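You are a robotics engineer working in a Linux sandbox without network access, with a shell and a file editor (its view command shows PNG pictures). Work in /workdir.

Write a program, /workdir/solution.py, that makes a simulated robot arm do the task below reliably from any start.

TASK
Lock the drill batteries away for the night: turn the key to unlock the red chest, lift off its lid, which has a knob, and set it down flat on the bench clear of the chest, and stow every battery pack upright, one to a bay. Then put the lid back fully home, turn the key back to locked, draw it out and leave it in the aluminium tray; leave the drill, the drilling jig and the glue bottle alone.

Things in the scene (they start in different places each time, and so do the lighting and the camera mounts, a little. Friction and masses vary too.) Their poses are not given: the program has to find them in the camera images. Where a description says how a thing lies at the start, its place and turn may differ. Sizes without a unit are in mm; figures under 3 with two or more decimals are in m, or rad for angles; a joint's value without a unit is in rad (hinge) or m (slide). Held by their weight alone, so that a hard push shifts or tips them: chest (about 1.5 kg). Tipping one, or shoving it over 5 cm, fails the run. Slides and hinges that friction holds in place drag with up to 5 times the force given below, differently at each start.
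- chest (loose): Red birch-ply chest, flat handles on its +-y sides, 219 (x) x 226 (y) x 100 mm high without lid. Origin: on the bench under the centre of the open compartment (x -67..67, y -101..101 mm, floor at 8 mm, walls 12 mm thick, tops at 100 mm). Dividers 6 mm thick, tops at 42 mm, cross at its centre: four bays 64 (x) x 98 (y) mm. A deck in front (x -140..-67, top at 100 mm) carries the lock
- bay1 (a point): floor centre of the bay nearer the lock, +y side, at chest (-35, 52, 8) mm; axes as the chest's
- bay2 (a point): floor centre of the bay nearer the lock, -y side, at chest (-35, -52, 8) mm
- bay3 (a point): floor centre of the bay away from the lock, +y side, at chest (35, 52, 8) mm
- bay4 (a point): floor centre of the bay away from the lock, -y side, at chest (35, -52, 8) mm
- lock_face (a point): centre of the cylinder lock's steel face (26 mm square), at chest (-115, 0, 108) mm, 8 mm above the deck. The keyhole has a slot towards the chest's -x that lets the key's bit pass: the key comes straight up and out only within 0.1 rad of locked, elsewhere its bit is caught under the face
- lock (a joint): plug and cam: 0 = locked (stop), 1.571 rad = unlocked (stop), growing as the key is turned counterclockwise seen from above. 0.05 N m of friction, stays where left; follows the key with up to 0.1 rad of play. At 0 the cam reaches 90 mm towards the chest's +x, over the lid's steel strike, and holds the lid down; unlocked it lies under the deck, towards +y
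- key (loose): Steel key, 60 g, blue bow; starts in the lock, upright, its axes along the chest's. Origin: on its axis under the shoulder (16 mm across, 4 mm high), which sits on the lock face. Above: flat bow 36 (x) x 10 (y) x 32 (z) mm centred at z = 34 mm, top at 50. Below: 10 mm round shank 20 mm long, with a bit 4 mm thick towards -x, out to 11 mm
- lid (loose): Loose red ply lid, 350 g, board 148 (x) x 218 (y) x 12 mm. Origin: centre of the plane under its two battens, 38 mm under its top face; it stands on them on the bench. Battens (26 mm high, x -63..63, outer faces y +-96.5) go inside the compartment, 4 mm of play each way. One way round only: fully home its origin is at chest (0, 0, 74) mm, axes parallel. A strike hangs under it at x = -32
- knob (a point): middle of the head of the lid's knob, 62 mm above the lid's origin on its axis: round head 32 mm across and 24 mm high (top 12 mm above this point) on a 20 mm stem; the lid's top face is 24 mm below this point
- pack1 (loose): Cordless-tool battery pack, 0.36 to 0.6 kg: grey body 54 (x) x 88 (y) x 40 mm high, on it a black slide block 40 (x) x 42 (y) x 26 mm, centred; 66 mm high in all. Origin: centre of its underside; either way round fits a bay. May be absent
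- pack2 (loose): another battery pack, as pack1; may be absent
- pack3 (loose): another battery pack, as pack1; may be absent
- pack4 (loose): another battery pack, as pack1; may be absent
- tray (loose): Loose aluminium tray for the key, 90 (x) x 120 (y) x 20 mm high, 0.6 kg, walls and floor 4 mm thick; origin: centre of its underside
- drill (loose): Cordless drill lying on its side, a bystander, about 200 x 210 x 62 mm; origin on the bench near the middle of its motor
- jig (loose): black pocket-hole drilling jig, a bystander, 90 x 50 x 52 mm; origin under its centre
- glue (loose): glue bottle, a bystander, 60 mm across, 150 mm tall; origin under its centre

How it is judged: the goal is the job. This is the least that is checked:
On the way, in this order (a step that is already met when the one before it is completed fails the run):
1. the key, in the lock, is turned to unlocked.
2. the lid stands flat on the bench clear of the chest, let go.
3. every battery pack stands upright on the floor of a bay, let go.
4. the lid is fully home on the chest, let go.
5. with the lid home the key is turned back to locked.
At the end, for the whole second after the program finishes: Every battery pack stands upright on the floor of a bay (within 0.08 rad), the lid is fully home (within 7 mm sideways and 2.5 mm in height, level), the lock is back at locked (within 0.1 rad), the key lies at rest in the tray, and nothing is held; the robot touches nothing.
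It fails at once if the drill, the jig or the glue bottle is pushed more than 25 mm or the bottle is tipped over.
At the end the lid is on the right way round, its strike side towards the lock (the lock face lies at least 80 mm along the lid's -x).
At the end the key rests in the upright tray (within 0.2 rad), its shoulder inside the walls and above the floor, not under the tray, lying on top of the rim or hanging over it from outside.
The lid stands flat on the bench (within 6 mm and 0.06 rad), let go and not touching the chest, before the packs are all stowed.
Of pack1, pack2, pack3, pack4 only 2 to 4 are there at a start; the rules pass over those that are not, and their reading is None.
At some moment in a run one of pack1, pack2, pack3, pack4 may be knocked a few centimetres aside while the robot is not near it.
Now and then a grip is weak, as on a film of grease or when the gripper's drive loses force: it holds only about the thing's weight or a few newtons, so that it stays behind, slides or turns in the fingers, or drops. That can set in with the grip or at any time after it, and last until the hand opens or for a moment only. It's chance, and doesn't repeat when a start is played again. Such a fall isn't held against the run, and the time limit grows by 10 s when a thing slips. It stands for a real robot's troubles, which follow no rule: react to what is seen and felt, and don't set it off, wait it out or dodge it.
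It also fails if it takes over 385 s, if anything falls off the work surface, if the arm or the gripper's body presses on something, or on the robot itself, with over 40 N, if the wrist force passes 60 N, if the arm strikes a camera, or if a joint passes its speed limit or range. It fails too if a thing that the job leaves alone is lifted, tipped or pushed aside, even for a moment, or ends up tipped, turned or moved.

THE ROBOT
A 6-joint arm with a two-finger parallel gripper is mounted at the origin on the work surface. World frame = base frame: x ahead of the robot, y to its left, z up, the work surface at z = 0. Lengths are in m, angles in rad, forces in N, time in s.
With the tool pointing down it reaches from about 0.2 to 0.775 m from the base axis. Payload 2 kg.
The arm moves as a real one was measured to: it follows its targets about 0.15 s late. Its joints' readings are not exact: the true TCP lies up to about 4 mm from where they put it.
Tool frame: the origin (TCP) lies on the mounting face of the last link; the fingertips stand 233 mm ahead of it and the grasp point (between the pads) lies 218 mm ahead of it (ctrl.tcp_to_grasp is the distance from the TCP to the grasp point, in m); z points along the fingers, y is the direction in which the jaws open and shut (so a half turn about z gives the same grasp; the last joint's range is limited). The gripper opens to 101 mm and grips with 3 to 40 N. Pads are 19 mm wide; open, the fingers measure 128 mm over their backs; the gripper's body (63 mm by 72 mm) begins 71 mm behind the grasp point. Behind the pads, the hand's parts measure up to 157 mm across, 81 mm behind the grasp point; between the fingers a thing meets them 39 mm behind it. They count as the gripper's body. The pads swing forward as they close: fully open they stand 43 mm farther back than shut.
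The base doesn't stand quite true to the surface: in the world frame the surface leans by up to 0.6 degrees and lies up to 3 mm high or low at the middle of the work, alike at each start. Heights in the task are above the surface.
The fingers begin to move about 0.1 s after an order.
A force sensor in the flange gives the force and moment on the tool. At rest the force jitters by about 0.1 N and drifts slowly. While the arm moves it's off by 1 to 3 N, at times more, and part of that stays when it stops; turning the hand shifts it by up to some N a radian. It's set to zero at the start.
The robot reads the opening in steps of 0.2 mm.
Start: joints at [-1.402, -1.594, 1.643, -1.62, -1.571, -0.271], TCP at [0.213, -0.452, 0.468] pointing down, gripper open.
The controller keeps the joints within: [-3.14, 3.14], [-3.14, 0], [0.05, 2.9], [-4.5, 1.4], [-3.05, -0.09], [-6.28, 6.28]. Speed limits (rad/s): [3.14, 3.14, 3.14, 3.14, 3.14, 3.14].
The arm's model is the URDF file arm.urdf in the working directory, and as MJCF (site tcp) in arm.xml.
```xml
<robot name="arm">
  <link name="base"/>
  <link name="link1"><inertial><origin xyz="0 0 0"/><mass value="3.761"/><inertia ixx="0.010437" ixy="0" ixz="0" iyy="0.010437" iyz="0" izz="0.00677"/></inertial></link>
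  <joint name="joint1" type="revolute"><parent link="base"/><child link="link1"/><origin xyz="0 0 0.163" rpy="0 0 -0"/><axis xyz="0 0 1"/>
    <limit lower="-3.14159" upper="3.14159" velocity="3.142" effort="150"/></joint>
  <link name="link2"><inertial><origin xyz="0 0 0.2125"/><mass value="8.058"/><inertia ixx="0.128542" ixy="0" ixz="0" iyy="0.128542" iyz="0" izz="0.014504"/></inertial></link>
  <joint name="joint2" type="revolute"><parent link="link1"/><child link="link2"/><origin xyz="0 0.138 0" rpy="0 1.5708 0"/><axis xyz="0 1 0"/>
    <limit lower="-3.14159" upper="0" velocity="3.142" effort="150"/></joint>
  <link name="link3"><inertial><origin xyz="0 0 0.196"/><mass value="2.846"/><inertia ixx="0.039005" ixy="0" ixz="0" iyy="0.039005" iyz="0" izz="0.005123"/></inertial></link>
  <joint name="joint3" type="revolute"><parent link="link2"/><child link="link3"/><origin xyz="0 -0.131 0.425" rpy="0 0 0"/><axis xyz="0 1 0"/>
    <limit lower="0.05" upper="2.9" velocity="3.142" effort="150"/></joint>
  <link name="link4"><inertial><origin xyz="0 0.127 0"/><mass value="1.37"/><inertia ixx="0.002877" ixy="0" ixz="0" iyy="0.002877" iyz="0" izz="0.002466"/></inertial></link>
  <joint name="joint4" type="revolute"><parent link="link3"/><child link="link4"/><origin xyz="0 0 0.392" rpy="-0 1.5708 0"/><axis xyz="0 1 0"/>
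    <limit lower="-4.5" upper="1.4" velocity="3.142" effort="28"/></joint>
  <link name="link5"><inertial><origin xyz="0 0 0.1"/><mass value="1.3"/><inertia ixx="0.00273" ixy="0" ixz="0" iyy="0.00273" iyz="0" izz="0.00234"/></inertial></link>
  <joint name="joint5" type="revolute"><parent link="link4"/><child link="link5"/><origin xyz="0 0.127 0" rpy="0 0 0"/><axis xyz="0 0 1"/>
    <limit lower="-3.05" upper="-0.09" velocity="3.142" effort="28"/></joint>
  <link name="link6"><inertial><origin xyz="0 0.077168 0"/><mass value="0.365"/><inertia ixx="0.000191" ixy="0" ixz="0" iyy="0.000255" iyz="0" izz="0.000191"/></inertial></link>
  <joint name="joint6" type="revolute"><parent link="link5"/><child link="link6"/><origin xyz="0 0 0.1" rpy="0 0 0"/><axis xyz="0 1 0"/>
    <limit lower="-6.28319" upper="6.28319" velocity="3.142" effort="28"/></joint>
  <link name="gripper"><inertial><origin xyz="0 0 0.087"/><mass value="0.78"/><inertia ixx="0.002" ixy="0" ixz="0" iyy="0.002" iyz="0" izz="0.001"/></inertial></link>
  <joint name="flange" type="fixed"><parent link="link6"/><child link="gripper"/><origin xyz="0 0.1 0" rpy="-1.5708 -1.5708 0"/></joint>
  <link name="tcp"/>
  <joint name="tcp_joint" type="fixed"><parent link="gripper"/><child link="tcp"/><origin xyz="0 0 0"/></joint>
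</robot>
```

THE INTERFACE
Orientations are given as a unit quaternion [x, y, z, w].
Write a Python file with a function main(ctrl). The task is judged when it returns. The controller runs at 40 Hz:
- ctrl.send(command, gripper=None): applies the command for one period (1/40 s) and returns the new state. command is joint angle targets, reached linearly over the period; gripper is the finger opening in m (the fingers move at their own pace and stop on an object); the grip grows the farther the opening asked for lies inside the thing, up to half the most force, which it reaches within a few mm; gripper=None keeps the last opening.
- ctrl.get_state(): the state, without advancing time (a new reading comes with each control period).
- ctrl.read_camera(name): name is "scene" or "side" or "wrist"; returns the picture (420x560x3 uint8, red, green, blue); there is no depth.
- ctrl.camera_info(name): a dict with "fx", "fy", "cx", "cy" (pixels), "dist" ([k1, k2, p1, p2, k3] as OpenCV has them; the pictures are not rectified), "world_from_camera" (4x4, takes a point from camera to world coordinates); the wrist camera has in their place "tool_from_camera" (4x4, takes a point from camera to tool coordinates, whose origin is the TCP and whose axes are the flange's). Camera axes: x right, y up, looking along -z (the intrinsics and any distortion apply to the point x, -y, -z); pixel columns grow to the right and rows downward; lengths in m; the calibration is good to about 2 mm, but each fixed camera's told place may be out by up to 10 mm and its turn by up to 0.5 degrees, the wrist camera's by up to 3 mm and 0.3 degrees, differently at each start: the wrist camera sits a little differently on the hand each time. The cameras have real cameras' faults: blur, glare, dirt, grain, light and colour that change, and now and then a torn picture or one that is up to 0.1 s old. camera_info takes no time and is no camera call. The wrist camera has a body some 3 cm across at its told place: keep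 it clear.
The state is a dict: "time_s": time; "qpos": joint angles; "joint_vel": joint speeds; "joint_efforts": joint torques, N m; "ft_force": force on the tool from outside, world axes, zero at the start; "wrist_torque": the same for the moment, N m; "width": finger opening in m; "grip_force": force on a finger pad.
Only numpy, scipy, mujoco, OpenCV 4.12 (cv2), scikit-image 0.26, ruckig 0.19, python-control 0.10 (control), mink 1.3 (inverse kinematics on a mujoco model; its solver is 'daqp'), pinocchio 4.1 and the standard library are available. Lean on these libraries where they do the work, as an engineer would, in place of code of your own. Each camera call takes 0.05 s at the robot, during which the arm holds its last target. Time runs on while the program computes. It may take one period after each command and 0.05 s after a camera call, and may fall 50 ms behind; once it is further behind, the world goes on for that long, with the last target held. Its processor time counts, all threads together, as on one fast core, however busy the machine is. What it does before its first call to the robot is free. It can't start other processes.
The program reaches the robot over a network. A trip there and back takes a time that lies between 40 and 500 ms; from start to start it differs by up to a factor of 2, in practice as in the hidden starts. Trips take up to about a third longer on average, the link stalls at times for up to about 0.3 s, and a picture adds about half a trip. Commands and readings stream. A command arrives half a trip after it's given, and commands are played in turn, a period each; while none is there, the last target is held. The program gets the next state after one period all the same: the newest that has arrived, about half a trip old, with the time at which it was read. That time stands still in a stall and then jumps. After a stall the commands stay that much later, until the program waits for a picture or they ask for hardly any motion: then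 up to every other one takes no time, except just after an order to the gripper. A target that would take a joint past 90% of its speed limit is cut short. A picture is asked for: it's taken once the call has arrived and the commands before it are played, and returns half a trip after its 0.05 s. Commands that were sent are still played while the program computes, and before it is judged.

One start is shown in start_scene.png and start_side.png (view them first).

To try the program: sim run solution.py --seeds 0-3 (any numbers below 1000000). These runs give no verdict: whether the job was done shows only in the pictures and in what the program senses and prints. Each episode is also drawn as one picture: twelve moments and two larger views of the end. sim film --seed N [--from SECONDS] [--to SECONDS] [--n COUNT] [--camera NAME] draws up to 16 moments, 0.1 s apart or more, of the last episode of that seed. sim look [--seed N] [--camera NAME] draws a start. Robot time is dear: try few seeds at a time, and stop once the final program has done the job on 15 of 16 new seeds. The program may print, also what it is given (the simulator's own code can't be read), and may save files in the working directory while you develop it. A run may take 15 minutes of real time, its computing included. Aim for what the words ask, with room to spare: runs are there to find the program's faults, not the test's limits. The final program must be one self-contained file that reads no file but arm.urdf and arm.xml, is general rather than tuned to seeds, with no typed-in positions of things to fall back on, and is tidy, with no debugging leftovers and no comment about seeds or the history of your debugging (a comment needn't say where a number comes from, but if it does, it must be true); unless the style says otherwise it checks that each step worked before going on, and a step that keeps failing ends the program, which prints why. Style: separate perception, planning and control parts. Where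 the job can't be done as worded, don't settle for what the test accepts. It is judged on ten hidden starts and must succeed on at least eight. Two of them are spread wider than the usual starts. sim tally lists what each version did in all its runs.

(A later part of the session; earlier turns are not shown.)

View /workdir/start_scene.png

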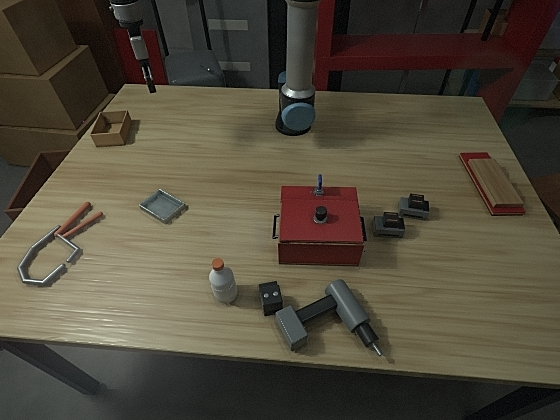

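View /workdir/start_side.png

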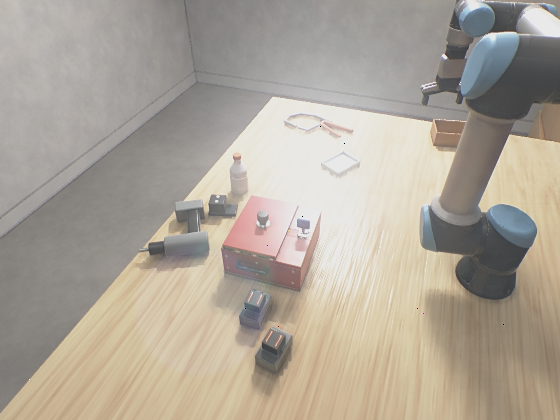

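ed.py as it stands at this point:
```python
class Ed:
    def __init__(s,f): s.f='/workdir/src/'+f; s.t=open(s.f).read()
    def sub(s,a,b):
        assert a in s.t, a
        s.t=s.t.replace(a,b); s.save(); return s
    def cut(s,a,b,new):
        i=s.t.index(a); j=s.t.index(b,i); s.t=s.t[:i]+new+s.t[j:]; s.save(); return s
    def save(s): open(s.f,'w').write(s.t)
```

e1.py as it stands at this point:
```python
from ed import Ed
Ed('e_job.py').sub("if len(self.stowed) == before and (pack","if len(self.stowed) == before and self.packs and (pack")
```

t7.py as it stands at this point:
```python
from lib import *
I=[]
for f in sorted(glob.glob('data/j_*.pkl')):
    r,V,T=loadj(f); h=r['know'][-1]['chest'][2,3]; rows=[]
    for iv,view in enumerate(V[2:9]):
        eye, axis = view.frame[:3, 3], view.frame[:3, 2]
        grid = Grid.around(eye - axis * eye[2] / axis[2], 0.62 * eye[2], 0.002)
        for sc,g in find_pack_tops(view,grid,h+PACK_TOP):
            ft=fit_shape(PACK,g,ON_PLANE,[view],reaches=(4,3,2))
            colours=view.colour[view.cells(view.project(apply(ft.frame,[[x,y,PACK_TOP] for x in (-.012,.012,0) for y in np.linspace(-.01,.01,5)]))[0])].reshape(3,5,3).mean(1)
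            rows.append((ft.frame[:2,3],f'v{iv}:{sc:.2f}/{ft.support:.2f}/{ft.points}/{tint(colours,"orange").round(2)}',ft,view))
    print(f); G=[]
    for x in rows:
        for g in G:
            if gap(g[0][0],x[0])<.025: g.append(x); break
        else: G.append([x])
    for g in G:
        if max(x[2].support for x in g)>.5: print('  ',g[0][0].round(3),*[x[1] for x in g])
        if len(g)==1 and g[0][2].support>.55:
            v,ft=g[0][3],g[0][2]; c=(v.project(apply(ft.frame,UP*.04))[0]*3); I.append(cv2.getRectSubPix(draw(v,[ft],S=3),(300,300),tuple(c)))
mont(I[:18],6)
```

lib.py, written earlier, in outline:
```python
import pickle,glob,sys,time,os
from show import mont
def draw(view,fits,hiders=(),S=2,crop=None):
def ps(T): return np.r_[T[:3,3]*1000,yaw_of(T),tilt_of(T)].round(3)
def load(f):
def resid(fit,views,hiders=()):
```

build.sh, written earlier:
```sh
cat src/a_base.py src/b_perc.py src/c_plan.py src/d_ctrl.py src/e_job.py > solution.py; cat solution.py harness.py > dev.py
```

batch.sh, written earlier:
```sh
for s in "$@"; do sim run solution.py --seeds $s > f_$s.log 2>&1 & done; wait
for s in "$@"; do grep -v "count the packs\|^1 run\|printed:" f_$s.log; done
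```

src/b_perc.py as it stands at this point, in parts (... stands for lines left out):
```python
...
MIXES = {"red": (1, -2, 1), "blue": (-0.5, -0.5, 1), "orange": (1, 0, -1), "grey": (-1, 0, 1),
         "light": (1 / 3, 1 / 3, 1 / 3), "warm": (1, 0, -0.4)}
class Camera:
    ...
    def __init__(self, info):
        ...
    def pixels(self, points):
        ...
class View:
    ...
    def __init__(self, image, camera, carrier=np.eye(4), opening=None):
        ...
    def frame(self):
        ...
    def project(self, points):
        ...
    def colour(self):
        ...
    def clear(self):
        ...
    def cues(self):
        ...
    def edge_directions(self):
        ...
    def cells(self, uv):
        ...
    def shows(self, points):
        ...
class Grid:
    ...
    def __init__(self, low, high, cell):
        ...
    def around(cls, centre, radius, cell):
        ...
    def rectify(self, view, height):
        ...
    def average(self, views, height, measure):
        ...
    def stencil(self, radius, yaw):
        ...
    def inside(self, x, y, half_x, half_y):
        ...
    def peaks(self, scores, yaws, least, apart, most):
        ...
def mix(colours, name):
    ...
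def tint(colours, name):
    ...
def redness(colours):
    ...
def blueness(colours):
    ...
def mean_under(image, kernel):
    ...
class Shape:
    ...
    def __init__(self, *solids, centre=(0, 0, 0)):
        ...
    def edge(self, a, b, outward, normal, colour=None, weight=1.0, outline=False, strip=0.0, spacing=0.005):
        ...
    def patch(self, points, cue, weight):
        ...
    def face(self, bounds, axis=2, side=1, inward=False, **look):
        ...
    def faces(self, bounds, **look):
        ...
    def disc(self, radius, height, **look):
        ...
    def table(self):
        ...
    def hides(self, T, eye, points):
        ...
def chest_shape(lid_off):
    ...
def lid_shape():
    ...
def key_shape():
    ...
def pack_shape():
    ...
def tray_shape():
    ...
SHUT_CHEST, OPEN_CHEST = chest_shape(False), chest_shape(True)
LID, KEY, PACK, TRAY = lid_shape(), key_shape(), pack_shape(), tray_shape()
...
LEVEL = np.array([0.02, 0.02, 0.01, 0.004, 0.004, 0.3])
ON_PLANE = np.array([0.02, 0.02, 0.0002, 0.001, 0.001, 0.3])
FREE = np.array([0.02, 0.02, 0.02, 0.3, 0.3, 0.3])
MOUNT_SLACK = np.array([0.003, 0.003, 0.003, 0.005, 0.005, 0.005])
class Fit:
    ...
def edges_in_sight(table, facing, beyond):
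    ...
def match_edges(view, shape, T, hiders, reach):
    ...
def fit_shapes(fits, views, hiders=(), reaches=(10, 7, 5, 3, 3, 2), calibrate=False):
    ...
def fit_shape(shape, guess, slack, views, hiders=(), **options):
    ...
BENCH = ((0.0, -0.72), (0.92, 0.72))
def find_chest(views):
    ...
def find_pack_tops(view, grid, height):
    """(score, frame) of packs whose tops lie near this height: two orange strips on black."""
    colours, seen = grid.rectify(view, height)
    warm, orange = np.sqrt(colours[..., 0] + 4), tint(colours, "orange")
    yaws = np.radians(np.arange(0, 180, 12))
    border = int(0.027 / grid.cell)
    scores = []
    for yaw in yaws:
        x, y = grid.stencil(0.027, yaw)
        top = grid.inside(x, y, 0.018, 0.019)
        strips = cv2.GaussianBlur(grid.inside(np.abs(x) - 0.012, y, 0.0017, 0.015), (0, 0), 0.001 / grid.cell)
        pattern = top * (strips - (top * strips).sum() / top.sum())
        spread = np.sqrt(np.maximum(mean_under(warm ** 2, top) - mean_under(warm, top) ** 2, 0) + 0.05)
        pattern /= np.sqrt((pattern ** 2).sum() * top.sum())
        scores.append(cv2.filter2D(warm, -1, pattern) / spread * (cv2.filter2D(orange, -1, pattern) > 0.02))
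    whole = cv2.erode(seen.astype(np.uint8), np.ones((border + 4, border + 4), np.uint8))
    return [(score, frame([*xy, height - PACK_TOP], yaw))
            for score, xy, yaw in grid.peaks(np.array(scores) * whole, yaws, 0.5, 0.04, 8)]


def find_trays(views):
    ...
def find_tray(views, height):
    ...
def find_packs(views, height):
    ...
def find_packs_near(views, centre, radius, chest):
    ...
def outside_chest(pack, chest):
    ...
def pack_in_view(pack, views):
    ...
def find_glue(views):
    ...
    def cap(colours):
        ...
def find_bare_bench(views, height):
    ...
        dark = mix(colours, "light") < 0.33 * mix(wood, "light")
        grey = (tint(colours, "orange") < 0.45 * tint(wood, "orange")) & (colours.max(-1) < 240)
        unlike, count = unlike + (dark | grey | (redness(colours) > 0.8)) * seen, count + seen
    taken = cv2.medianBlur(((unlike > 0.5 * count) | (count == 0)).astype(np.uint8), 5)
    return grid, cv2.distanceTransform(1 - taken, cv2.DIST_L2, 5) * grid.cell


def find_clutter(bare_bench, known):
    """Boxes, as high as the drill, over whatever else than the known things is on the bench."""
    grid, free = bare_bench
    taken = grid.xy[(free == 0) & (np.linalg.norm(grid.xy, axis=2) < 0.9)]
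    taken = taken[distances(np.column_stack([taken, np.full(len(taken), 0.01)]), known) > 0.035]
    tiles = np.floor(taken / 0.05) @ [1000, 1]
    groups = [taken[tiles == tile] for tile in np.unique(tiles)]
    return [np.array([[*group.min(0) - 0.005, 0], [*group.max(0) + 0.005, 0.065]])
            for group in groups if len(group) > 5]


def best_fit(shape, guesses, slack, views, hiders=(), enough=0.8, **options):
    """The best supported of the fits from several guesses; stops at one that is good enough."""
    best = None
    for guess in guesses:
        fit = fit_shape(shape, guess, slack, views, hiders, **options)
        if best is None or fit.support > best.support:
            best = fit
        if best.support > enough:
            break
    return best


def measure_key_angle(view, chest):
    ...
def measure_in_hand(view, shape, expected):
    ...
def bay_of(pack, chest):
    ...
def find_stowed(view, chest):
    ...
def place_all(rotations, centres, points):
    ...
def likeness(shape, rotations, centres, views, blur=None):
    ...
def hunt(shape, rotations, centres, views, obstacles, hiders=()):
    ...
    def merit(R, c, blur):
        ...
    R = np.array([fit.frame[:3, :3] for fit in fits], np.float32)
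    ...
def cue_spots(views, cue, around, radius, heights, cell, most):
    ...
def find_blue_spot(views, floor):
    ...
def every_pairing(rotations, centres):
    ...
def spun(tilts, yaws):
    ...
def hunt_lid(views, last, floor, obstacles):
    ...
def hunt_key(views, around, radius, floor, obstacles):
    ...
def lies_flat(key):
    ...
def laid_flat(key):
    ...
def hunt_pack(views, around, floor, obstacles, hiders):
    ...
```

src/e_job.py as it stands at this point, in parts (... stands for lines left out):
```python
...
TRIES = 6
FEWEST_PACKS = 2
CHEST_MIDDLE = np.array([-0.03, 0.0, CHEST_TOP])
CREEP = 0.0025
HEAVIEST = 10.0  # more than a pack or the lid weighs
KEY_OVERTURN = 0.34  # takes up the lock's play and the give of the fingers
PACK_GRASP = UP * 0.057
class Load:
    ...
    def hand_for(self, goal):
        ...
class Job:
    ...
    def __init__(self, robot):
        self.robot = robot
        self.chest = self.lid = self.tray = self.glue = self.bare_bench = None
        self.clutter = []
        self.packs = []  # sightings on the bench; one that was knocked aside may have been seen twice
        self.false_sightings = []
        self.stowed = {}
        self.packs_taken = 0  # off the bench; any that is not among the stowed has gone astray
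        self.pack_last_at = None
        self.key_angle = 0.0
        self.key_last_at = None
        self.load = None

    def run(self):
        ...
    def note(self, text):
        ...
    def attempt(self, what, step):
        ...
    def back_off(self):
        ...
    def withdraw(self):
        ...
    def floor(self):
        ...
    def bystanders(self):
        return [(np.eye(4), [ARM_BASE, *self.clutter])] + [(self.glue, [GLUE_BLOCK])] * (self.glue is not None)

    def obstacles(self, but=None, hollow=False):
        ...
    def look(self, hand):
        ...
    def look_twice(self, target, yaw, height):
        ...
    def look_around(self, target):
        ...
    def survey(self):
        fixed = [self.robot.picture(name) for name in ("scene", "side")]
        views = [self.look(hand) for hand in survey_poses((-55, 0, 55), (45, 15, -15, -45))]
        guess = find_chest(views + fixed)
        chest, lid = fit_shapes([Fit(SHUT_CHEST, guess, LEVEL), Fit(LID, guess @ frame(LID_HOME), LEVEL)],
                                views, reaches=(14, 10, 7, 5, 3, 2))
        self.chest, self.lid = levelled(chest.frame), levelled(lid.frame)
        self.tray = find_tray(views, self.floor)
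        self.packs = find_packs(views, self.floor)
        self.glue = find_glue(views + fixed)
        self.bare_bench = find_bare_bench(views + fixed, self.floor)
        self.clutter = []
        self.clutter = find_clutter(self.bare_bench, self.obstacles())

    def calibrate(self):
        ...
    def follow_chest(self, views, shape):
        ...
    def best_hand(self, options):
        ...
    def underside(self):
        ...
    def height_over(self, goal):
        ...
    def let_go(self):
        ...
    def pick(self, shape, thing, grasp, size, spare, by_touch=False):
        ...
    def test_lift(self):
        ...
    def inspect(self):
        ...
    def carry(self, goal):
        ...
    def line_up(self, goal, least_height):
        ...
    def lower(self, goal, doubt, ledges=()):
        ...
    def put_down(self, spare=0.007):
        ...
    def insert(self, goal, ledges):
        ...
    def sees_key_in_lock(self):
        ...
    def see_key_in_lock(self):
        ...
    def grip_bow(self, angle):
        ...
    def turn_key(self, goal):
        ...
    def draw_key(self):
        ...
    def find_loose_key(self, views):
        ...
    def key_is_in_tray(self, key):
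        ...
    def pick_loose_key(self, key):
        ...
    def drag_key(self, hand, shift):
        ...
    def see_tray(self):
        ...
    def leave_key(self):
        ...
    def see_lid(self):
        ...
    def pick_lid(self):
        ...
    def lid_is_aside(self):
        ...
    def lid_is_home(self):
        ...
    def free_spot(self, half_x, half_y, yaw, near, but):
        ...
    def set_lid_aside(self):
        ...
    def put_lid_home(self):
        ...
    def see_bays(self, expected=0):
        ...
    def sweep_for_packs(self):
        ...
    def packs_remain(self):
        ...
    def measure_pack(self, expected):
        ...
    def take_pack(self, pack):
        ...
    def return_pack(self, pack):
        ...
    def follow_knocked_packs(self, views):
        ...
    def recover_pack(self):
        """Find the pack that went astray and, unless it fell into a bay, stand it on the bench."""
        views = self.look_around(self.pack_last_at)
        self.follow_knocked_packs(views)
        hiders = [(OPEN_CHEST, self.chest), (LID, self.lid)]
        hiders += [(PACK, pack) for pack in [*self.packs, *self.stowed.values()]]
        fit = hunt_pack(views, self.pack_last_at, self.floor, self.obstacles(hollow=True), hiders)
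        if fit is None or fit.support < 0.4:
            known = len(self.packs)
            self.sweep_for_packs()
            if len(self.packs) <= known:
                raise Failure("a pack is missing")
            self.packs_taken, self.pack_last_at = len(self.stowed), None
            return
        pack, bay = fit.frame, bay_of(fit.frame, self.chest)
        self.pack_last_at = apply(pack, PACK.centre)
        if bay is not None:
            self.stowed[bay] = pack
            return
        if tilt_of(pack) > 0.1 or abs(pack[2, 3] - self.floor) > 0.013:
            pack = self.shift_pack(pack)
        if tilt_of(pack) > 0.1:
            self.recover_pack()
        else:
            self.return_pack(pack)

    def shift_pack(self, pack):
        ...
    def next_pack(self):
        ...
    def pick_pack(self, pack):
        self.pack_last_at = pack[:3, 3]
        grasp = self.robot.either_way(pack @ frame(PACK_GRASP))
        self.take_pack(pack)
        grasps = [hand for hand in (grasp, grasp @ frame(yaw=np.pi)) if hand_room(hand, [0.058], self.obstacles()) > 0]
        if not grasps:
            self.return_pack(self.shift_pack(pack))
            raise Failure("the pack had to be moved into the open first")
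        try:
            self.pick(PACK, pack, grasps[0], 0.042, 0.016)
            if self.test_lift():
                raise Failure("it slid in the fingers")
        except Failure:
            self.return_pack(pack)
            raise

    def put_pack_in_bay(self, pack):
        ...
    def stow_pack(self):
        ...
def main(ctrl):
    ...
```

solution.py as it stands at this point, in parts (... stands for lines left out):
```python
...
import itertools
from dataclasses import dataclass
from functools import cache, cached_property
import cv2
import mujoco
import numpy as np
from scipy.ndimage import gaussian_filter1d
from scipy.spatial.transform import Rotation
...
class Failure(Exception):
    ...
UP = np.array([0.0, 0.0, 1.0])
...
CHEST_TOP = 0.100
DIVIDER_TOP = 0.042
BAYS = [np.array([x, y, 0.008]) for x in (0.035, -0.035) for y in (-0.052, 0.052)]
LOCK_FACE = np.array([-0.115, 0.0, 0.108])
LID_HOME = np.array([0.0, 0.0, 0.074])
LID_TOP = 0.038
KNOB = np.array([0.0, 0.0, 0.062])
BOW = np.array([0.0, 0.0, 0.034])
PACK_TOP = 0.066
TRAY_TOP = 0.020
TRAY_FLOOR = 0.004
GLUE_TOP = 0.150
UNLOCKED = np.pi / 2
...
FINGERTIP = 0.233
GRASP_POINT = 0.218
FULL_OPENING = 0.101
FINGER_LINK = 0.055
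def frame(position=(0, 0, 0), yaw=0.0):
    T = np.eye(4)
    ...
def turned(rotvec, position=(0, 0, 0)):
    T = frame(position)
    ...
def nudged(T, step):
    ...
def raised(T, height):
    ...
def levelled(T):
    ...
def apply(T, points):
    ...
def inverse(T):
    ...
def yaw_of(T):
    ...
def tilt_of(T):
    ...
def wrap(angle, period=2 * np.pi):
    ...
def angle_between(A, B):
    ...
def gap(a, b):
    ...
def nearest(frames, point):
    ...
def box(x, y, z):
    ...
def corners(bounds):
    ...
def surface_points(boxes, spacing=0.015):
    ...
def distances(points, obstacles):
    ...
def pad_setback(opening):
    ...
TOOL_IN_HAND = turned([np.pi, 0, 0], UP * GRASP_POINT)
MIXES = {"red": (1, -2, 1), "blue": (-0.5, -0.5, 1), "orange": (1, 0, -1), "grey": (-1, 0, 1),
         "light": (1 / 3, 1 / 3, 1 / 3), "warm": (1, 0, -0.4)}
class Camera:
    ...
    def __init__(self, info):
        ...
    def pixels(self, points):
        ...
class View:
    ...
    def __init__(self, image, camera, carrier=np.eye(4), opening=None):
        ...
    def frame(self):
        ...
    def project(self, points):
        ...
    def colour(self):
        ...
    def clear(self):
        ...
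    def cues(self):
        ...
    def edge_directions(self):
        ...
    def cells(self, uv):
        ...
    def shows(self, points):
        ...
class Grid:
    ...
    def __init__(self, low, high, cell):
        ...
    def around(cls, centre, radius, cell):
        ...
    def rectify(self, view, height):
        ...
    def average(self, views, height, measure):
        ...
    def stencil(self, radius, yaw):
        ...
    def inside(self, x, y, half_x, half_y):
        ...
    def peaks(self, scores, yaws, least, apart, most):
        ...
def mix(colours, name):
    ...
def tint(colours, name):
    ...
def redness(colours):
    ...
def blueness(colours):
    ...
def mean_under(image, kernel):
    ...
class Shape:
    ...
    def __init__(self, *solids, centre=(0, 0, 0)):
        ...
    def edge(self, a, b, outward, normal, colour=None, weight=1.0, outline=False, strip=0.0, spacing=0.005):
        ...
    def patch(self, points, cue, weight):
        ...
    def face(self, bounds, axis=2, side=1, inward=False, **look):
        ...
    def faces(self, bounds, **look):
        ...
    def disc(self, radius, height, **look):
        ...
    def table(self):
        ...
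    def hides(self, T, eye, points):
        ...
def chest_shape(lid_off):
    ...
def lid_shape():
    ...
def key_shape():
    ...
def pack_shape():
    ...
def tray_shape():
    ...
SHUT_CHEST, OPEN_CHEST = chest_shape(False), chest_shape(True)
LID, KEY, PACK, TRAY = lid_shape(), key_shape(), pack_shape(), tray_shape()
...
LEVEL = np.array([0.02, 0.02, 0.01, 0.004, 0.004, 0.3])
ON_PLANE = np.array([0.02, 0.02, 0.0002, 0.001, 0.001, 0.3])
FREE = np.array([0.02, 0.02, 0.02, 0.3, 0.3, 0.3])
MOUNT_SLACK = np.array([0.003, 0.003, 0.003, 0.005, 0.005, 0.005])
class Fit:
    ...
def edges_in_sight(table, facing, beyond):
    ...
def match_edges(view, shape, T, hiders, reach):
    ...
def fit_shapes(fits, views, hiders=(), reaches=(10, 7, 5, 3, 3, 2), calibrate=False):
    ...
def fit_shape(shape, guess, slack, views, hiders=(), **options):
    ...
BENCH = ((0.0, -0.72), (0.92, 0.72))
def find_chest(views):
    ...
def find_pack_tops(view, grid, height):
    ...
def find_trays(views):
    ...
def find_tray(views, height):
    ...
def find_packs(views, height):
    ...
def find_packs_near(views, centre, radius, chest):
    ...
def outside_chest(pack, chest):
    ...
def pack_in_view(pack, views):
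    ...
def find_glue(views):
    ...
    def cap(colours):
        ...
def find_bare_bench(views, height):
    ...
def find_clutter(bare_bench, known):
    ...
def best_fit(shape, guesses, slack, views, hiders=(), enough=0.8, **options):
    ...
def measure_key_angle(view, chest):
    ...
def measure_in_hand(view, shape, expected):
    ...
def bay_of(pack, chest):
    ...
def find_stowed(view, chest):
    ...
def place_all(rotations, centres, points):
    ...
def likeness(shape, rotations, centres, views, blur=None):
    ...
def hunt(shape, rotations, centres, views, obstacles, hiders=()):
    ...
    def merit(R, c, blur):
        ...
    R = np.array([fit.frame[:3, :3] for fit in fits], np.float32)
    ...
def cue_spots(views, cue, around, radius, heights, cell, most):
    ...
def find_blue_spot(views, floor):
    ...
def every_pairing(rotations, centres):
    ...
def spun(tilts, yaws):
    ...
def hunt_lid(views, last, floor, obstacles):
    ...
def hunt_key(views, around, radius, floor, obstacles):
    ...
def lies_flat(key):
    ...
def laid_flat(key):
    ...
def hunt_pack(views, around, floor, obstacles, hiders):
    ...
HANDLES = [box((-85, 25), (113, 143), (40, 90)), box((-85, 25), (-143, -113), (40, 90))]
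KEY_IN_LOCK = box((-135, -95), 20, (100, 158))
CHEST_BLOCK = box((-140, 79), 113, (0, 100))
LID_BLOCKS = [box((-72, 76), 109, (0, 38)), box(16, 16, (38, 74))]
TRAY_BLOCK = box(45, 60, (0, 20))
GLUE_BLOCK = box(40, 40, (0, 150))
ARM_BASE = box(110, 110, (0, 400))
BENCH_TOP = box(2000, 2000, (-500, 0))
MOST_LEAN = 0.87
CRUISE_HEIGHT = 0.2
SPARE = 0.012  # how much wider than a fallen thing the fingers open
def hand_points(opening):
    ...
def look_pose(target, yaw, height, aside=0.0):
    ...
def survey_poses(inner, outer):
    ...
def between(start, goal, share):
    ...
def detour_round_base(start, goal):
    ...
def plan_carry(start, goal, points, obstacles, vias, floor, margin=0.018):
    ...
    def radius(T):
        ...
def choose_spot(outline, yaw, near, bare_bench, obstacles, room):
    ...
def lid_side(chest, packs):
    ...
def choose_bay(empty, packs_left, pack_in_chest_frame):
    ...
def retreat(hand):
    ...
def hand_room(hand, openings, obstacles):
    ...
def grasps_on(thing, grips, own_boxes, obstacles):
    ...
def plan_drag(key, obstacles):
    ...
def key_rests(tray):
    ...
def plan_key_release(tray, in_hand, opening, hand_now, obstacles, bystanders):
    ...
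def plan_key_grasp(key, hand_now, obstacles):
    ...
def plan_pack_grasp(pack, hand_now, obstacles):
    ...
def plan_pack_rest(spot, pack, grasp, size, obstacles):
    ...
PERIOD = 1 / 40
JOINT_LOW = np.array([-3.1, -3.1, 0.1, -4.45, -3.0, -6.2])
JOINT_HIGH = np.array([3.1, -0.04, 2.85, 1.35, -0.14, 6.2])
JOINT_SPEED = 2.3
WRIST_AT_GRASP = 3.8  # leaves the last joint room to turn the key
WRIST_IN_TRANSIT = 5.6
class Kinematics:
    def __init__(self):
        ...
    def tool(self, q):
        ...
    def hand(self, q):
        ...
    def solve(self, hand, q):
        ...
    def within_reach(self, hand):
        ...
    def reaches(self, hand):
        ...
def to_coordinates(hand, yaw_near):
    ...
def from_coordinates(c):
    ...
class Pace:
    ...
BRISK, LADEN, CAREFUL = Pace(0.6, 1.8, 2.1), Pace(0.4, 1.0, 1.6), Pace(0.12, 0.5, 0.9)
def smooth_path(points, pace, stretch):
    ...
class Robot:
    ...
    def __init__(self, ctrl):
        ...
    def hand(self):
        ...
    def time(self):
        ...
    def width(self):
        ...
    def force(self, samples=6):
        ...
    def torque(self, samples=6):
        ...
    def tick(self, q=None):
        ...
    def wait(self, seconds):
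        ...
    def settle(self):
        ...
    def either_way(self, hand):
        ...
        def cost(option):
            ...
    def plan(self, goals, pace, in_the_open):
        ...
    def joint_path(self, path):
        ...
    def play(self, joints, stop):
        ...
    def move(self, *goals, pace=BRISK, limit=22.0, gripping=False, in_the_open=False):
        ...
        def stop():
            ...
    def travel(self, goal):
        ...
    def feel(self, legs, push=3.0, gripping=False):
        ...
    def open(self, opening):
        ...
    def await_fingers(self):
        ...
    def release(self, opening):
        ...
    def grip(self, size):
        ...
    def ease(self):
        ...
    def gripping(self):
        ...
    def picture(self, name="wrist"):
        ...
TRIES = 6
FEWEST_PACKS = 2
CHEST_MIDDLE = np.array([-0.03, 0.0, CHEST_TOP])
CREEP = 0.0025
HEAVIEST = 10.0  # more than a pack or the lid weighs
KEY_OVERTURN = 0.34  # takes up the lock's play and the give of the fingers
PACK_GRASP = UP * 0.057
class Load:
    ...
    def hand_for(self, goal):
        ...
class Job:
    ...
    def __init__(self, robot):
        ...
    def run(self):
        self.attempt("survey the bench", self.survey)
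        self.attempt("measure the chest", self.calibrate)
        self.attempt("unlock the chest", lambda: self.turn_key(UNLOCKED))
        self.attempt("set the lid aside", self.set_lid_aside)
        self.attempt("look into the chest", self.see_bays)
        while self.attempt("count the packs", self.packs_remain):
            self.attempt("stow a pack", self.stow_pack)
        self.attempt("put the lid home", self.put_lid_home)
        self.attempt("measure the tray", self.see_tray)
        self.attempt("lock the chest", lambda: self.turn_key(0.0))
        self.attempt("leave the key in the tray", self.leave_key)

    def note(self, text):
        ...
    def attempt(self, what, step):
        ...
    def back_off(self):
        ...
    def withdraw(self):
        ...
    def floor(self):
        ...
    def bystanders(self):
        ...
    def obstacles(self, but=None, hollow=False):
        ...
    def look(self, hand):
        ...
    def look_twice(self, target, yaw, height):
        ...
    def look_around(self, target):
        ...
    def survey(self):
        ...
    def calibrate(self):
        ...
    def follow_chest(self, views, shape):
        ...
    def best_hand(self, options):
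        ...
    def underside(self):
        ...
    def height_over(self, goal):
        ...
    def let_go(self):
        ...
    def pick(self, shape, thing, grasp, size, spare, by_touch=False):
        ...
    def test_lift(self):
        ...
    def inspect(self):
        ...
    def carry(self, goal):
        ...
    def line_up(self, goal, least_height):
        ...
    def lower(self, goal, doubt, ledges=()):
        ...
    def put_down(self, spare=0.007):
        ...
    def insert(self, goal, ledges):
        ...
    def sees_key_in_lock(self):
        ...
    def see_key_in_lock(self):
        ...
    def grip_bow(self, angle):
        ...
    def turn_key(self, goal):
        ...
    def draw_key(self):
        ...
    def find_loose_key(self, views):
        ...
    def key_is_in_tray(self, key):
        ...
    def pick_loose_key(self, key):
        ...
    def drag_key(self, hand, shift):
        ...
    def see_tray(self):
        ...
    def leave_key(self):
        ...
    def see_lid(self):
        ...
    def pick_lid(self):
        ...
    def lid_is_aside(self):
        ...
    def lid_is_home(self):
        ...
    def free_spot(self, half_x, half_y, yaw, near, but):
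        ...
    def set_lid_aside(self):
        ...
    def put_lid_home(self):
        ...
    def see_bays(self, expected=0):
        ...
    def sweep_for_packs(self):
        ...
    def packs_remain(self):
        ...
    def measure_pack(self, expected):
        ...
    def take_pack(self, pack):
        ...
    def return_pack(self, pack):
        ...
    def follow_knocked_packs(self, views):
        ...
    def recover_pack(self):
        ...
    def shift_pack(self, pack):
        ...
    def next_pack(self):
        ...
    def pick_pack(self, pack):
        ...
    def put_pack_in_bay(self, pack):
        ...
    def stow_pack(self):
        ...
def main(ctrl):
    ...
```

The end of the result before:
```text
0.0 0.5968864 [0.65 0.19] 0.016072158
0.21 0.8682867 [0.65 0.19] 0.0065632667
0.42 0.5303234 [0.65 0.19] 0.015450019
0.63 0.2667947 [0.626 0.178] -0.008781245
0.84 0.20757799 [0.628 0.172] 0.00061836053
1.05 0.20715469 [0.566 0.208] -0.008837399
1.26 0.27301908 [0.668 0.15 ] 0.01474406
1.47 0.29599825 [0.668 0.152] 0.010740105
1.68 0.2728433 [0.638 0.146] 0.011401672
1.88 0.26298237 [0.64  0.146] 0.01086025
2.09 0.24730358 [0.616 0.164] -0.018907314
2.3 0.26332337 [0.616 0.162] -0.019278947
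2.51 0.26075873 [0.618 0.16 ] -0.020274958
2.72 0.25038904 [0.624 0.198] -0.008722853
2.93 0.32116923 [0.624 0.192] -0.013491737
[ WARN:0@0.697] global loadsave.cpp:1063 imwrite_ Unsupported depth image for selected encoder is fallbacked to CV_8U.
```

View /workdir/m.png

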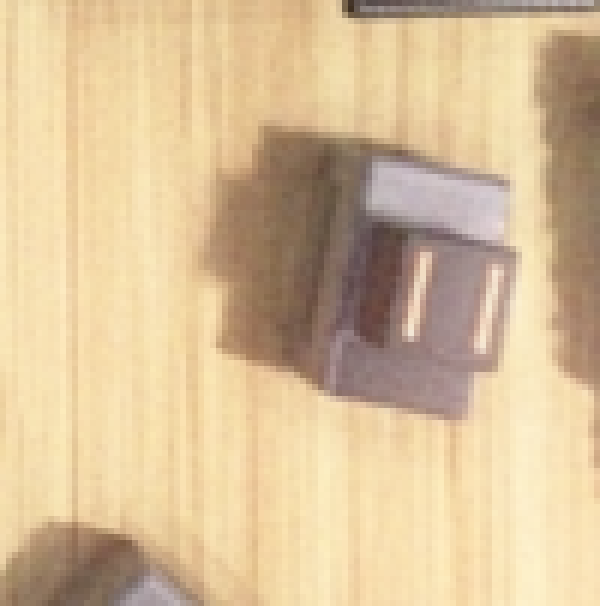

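```bash
cd /workdir && cat > e1.py <<'E'
from ed import Ed
Ed('b_perc.py').sub('''two orange strips on black."""''','''two bright strips on black.

    The strips are orange, but glare can whiten them, so only a weak match must show the colour."""''').sub('''        scores.append(cv2.filter2D(warm, -1, pattern) / spread * (cv2.filter2D(orange, -1, pattern) > 0.02))
''','''        match = cv2.filter2D(warm, -1, pattern) / spread
        scores.append(match * ((match > 0.66) | (cv2.filter2D(orange, -1, pattern) > 0.02)))
''').cut('def find_clutter','def best_fit','''def find_clutter(bare_bench):
    """Points of the bench, within the arm's sweep, on which something or other lies."""
    grid, free = bare_bench
    taken = grid.xy[(free == 0) & (np.linalg.norm(grid.xy, axis=2) < 0.9)]
    return np.column_stack([taken, np.full(len(taken), 0.01)])


def clutter_boxes(points):
    """Boxes, as high as the drill, over such points."""
    tiles = np.floor(points[:, :2] / 0.05) @ [1000, 1]
    groups = [points[tiles == tile, :2] for tile in np.unique(tiles)]
    return [np.array([[*group.min(0) - 0.005, 0], [*group.max(0) + 0.005, 0.065]])
            for group in groups if len(group) > 5]


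''')
Ed('e_job.py').sub('''        self.clutter = []
        self.clutter = find_clutter(self.bare_bench, self.obstacles())
''','''        self.clutter = np.zeros((0, 3))
        known = self.obstacles()
        self.clutter = find_clutter(self.bare_bench)
        self.explain_clutter(known)
''').sub('''        self.clutter = []
''','''        self.clutter = np.zeros((0, 3))
''').sub('''        return [(np.eye(4), [ARM_BASE, *self.clutter])] + [(self.glue, [GLUE_BLOCK])] * (self.glue is not None)
''','''        glue = [(self.glue, [GLUE_BLOCK])] * (self.glue is not None)
        return [(np.eye(4), [ARM_BASE, *clutter_boxes(self.clutter)])] + glue

    def explain_clutter(self, things):
        """What was seen on and right beside these known things is no clutter."""
        self.clutter = self.clutter[distances(self.clutter, things) > 0.035]
''').sub('''        self.take_pack(pack)
        grasps =''','''        self.take_pack(pack)
        self.explain_clutter([(pack, PACK.solids)])
        grasps =''').sub('''            self.stowed[bay] = pack
            return
''','''            self.stowed[bay] = pack
            return
        self.explain_clutter([(pack, PACK.solids)])
''')
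E
python3 e1.py; sh build.sh; sed -i 's/>.5: print/>.62: print/' t7.py; python3 t7.py | sed 's/\/\[[^]]*\]//g'
```

```text
data/j_1176111.pkl
   [0.347 0.279] v1:0.87/0.93/157 v2:0.83/0.94/158
   [0.466 0.305] v1:0.82/0.90/157 v3:0.81/0.96/157 v4:0.87/0.87/166
   [0.597 0.373] v4:0.82/0.93/157
data/j_1176642.pkl
   [0.459 0.501] v3:0.87/0.92/157
   [0.568 0.422] v3:0.81/0.92/156 v4:0.83/0.89/166
data/j_1182793.pkl
   [0.401 0.21 ] v1:0.87/0.91/157 v2:0.88/0.92/157
   [0.567 0.339] v3:0.90/0.94/157 v4:0.94/0.91/166
   [0.477 0.517] v3:0.89/0.92/158
   [0.65  0.189] v4:0.82/0.88/158
data/j_1184054.pkl
   [0.556 0.283] v2:0.92/0.95/135 v3:0.88/0.88/158 v4:0.89/0.96/157
   [0.365 0.33 ] v2:0.86/0.97/157 v3:0.92/0.97/135
   [0.639 0.271] v3:0.95/0.93/158 v4:0.91/0.94/157
   [0.468 0.514] v3:0.81/0.97/157
data/j_1188327.pkl
   [0.382 0.229] v1:0.84/0.94/166 v2:0.86/0.95/157
   [0.386 0.348] v2:0.84/0.92/157 v3:0.83/0.92/166
   [0.627 0.273] v2:0.81/0.93/158 v3:0.83/0.89/157 v4:0.88/0.88/157
   [0.557 0.371] v3:0.93/0.95/157 v4:0.93/0.91/144
data/j_1192016.pkl
   [0.498 0.468] v3:0.90/0.94/157
   [0.657 0.294] v3:0.82/0.87/157 v4:0.72/0.89/157
data/j_1201661.pkl
   [0.631 0.247] v3:0.92/0.90/158 v4:0.92/0.95/157
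   [0.557 0.458] v3:0.91/0.93/157 v4:0.65/0.92/154
   [0.469 0.312] v3:0.81/0.90/157 v4:0.89/0.94/166
data/j_1202431.pkl
   [0.449 0.465] v2:0.91/0.97/156 v3:0.95/0.96/157
   [0.365 0.323] v2:0.84/0.95/158 v3:0.93/0.95/148
   [0.582 0.34 ] v3:0.89/0.90/157 v4:0.90/0.91/157
data/j_1204170.pkl
   [0.498 0.27 ] v1:0.83/0.93/156 v2:0.87/0.92/150 v3:0.96/0.93/158 v4:0.95/0.92/166
   [0.399 0.383] v2:0.88/0.98/158 v3:0.93/0.96/166 v4:0.55/0.42/156
data/j_1205408.pkl
   [0.47 0.32] v1:0.92/0.83/152 v3:0.95/0.93/158 v4:0.96/0.88/157
   [0.59  0.328] v3:0.88/0.94/158 v4:0.91/0.93/157
data/j_1208982.pkl
   [0.55  0.212] v1:0.89/0.90/149 v2:0.82/0.90/158 v3:0.77/0.86/158 v4:0.84/0.88/166
   [0.461 0.174] v1:0.83/0.94/157
   [0.501 0.141] v2:0.83/0.95/150 v4:0.86/0.93/166
   [0.427 0.393] v2:0.80/0.86/157 v3:0.90/0.96/158 v4:0.73/0.95/143
   [0.546 0.394] v3:0.83/0.99/157 v4:0.86/0.89/157
   [0.729 0.273] v4:0.60/0.63/156
data/j_1214099.pkl
   [0.493 0.317] v1:0.83/1.00/157
   [0.358 0.306] v1:0.76/0.98/130 v2:0.83/0.95/157 v3:0.84/0.99/125
   [0.469 0.394] v3:0.81/0.97/158 v4:0.92/0.96/166
```

```bash
cd /workdir && cat > e1.py <<'E'
from ed import Ed
Ed('e_job.py').sub('''            return
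        self.explain_clutter([(pack, PACK.solids)])
''','''            return
''')
E
python3 e1.py; sh build.sh; sed -i 's/printed:/printed:\\|done: survey\\|done: measure\\|done: look/' batch.sh; sh batch.sh 1013 1016 1017 1018
```

```text
seed 1013: ran (351.66 s, 13.03 s of it while the program computed)
  peaks (forces smoothed over 0.04 s; joint_speed as a share of its limit): {'wrist_N': 29.25, 'joint_speed': 0.68}
     46.2 s  done: unlock the chest
     73.6 s  done: set the lid aside
     87.2 s  failed to stow a pack: it is not to be made out in the hand
    104.1 s  failed to stow a pack: it is not to be made out in the hand
    120.9 s  failed to stow a pack: it slid in the fingers
    137.1 s  failed to stow a pack: it slid in the fingers
    153.8 s  failed to stow a pack: it is not to be made out in the hand
    189.1 s  done: stow a pack
    222.7 s  done: stow a pack
    252.9 s  done: stow a pack
    284.7 s  done: stow a pack
    310.7 s  done: put the lid home
    328.1 s  done: lock the chest
    348.2 s  done: leave the key in the tray
seed 1013 drawn, picture: /workdir/pics/film_54_1013.png
seed 1016: ran (259.9 s, 10.57 s of it while the program computed)
  peaks (forces smoothed over 0.04 s; joint_speed as a share of its limit): {'wrist_N': 15.01, 'joint_speed': 0.69}
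     48.8 s  failed to unlock the chest: no stop was felt (0.08 N m); the key stands at 1.52 rad
     58.8 s  done: unlock the chest
     88.5 s  done: set the lid aside
    124.5 s  done: stow a pack
    135.8 s  failed to stow a pack: it slid in the fingers
    171.4 s  done: stow a pack
    215.8 s  done: put the lid home
    234.8 s  done: lock the chest
    256.4 s  done: leave the key in the tray
seed 1016 drawn, picture: /workdir/pics/film_56_1016.png
seed 1017: ran (213.17 s, 10.26 s of it while the program computed)
  peaks (forces smoothed over 0.04 s; joint_speed as a share of its limit): {'wrist_N': 18.65, 'joint_speed': 0.69}
     43.9 s  done: unlock the chest
     69.2 s  done: set the lid aside
    100.6 s  done: stow a pack
    132.5 s  done: stow a pack
    171.8 s  done: put the lid home
    189.4 s  done: lock the chest
    209.6 s  done: leave the key in the tray
seed 1017 drawn, picture: /workdir/pics/film_57_1017.png
seed 1018: ran (253.59 s, 11.53 s of it while the program computed)
  peaks (forces smoothed over 0.04 s; joint_speed as a share of its limit): {'wrist_N': 16.79, 'joint_speed': 0.69}
     43.1 s  done: unlock the chest
     68.8 s  done: set the lid aside
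    104.3 s  done: stow a pack
    129.9 s  done: stow a pack
    160.5 s  done: stow a pack
    188.4 s  failed to put the lid home: it slipped out of the fingers
    212.9 s  done: put the lid home
    230.4 s  done: lock the chest
    249.8 s  done: leave the key in the tray
seed 1018 drawn, picture: /workdir/pics/film_55_1018.png
```

```bash
cd /workdir && cat > ih.txt <<'E'
def run(self):
    self.attempt("survey the bench", self.survey)
    self.attempt("measure the chest", self.calibrate)
    mih=measure_in_hand; L=[]
    def m2(v,s,e):
        r=mih(v,s,e); L.append((v.image,v.opening,e,r)); pickle.dump((self.robot.cameras['wrist'].__dict__,L),open('data/ih.pkl','wb')); print(None if r is None else (inverse(e)@r)[:3]); return r
    globals()['measure_in_hand']=m2
    p=self.next_pack()
    try: self.pick_pack(p)
    except Failure as f: print(f)
    self.robot.picture()
Job.run=run
E
cat dev.py ih.txt > ih.py; sim run ih.py --seeds 1013; cat > t11.py <<'E'
from lib import *
cd,L=pickle.load(open('data/ih.pkl','rb')); cam=Camera.__new__(Camera); cam.__dict__=cd; I=[]
for im,o,e,r in L:
    v=View(im,cam,TOOL_IN_HAND,o); slack=np.array([0.01, 0.02, 0.01, 0.005, 0.3, .005])
    f=fit_shape(PACK,e,slack,[v],reaches=(14,9,6,4,3,2)); print(f.support,(inverse(e)@f.frame)[:3])
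    I+=[draw(v,[Fit(PACK,e,slack)])[300:780,300:900],draw(v,[f])[300:780,300:900]]
mont(I,2)
E
python3 t11.py
```

View /workdir/m.png

```text
seed 1013: ran (44.7 s, 3.52 s of it while the program computed)
  peaks (forces smoothed over 0.04 s; joint_speed as a share of its limit): {'wrist_N': 4.84, 'joint_speed': 0.66}
  printed:
     17.9 s  done: survey the bench
     31.7 s  done: measure the chest
    [[ 1.      0.0001  0.0077 -0.0011]
     [-0.0001  1.      0.0004  0.0002]
     [-0.0077 -0.0004  1.      0.0011]]
    data/j_1182793.pkl
seed 1013 drawn, picture: /workdir/pics/film_58_1013.png
1 run
0.9367816091954023 [[ 1.      0.0001  0.0077 -0.0011]
 [-0.0001  1.      0.0004  0.0002]
 [-0.0077 -0.0004  1.      0.0011]]
```

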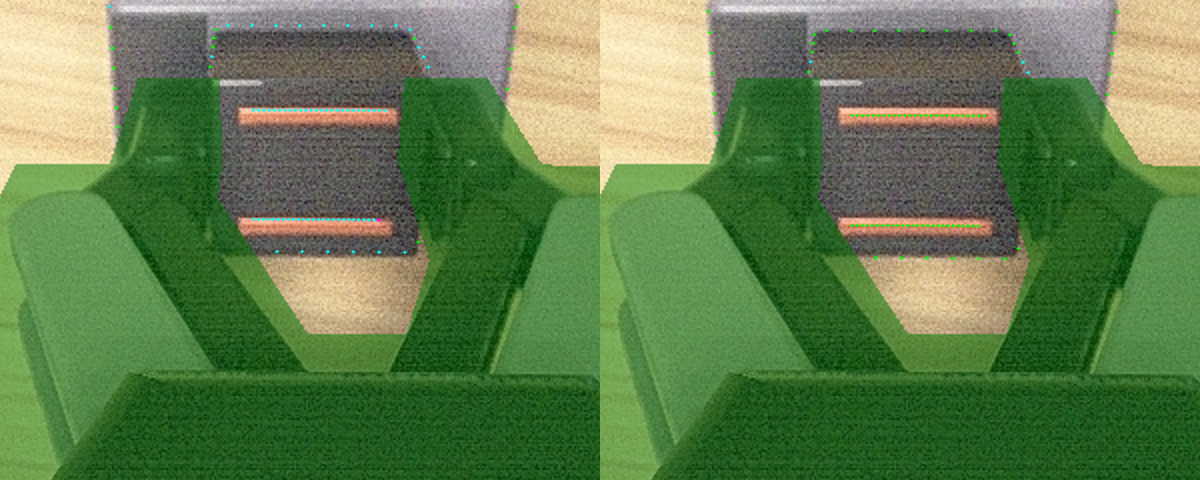

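```bash
cd /workdir && python3 - <<'E'
t=open('ih.txt').read()
t=t.replace('''    p=self.next_pack()
    try: self.pick_pack(p)
    except Failure as f: print(f)
''','''    self.attempt("unlock the chest", lambda: self.turn_key(UNLOCKED))
    self.attempt("set the lid aside", self.set_lid_aside)
    self.attempt("look into the chest", self.see_bays); L.clear()
    for k in range(2):
        p=self.next_pack(); print(p[:3,3],yaw_of(p),yaw_of(self.robot.hand))
        try: self.pick_pack(p); self.return_pack(p)
        except Failure as f: print(f)
        self.back_off()
''')
open('ih.txt','w').write(t)
E
cat dev.py ih.txt > ih.py; sim run ih.py --seeds 1013; python3 t11.py
```

View /workdir/m.png

```text
seed 1013: ran (112.67 s, 5.28 s of it while the program computed)
  peaks (forces smoothed over 0.04 s; joint_speed as a share of its limit): {'wrist_N': 18.31, 'joint_speed': 0.66}
  printed:
     17.9 s  done: survey the bench
     32.1 s  done: measure the chest
     45.7 s  done: unlock the chest
    [[ 0.9999 -0.0015 -0.0144 -0.0005]
     [ 0.0015  1.     -0.     -0.    ]
     [ 0.0144  0.      0.9999  0.0001]]
    [[ 1.      0.0007 -0.0098 -0.0008]
     [-0.0007  1.     -0.     -0.0001]
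     [ 0.0098  0.      1.      0.0001]]
     73.1 s  done: set the lid aside
     75.6 s  done: look into the chest
    [0.6482 0.1909 0.0011] 0.1923556625051871 -2.9399968026309624
    None
    None
    it is not to be made out in the hand
    [0.6465 0.1904 0.001 ] 0.18735145631071648 -2.949237090802867
    None
    None
    it is not to be made out in the hand
    data/j_1182793.pkl
seed 1013 drawn, picture: /workdir/pics/film_59_1013.png
1 run
0.4071960707692851 [[ 0.9997 -0.0003 -0.0257  0.0007]
 [ 0.0003  1.      0.0002 -0.0005]
 [ 0.0257 -0.0002  0.9997  0.0014]]
0.34783889713545957 [[ 0.9971 -0.0002 -0.0756  0.0032]
 [ 0.0002  1.      0.0002 -0.0003]
 [ 0.0756 -0.0002  0.9971  0.0038]]
0.3661578928848436 [[ 0.9994 -0.0005 -0.035   0.0019]
 [ 0.0005  1.      0.     -0.0001]
 [ 0.035  -0.0001  0.9994  0.0003]]
0.358485835663267 [[ 0.9996 -0.0005 -0.0283  0.001 ]
 [ 0.0005  1.      0.     -0.0005]
 [ 0.0283 -0.0001  0.9996  0.0012]]
```

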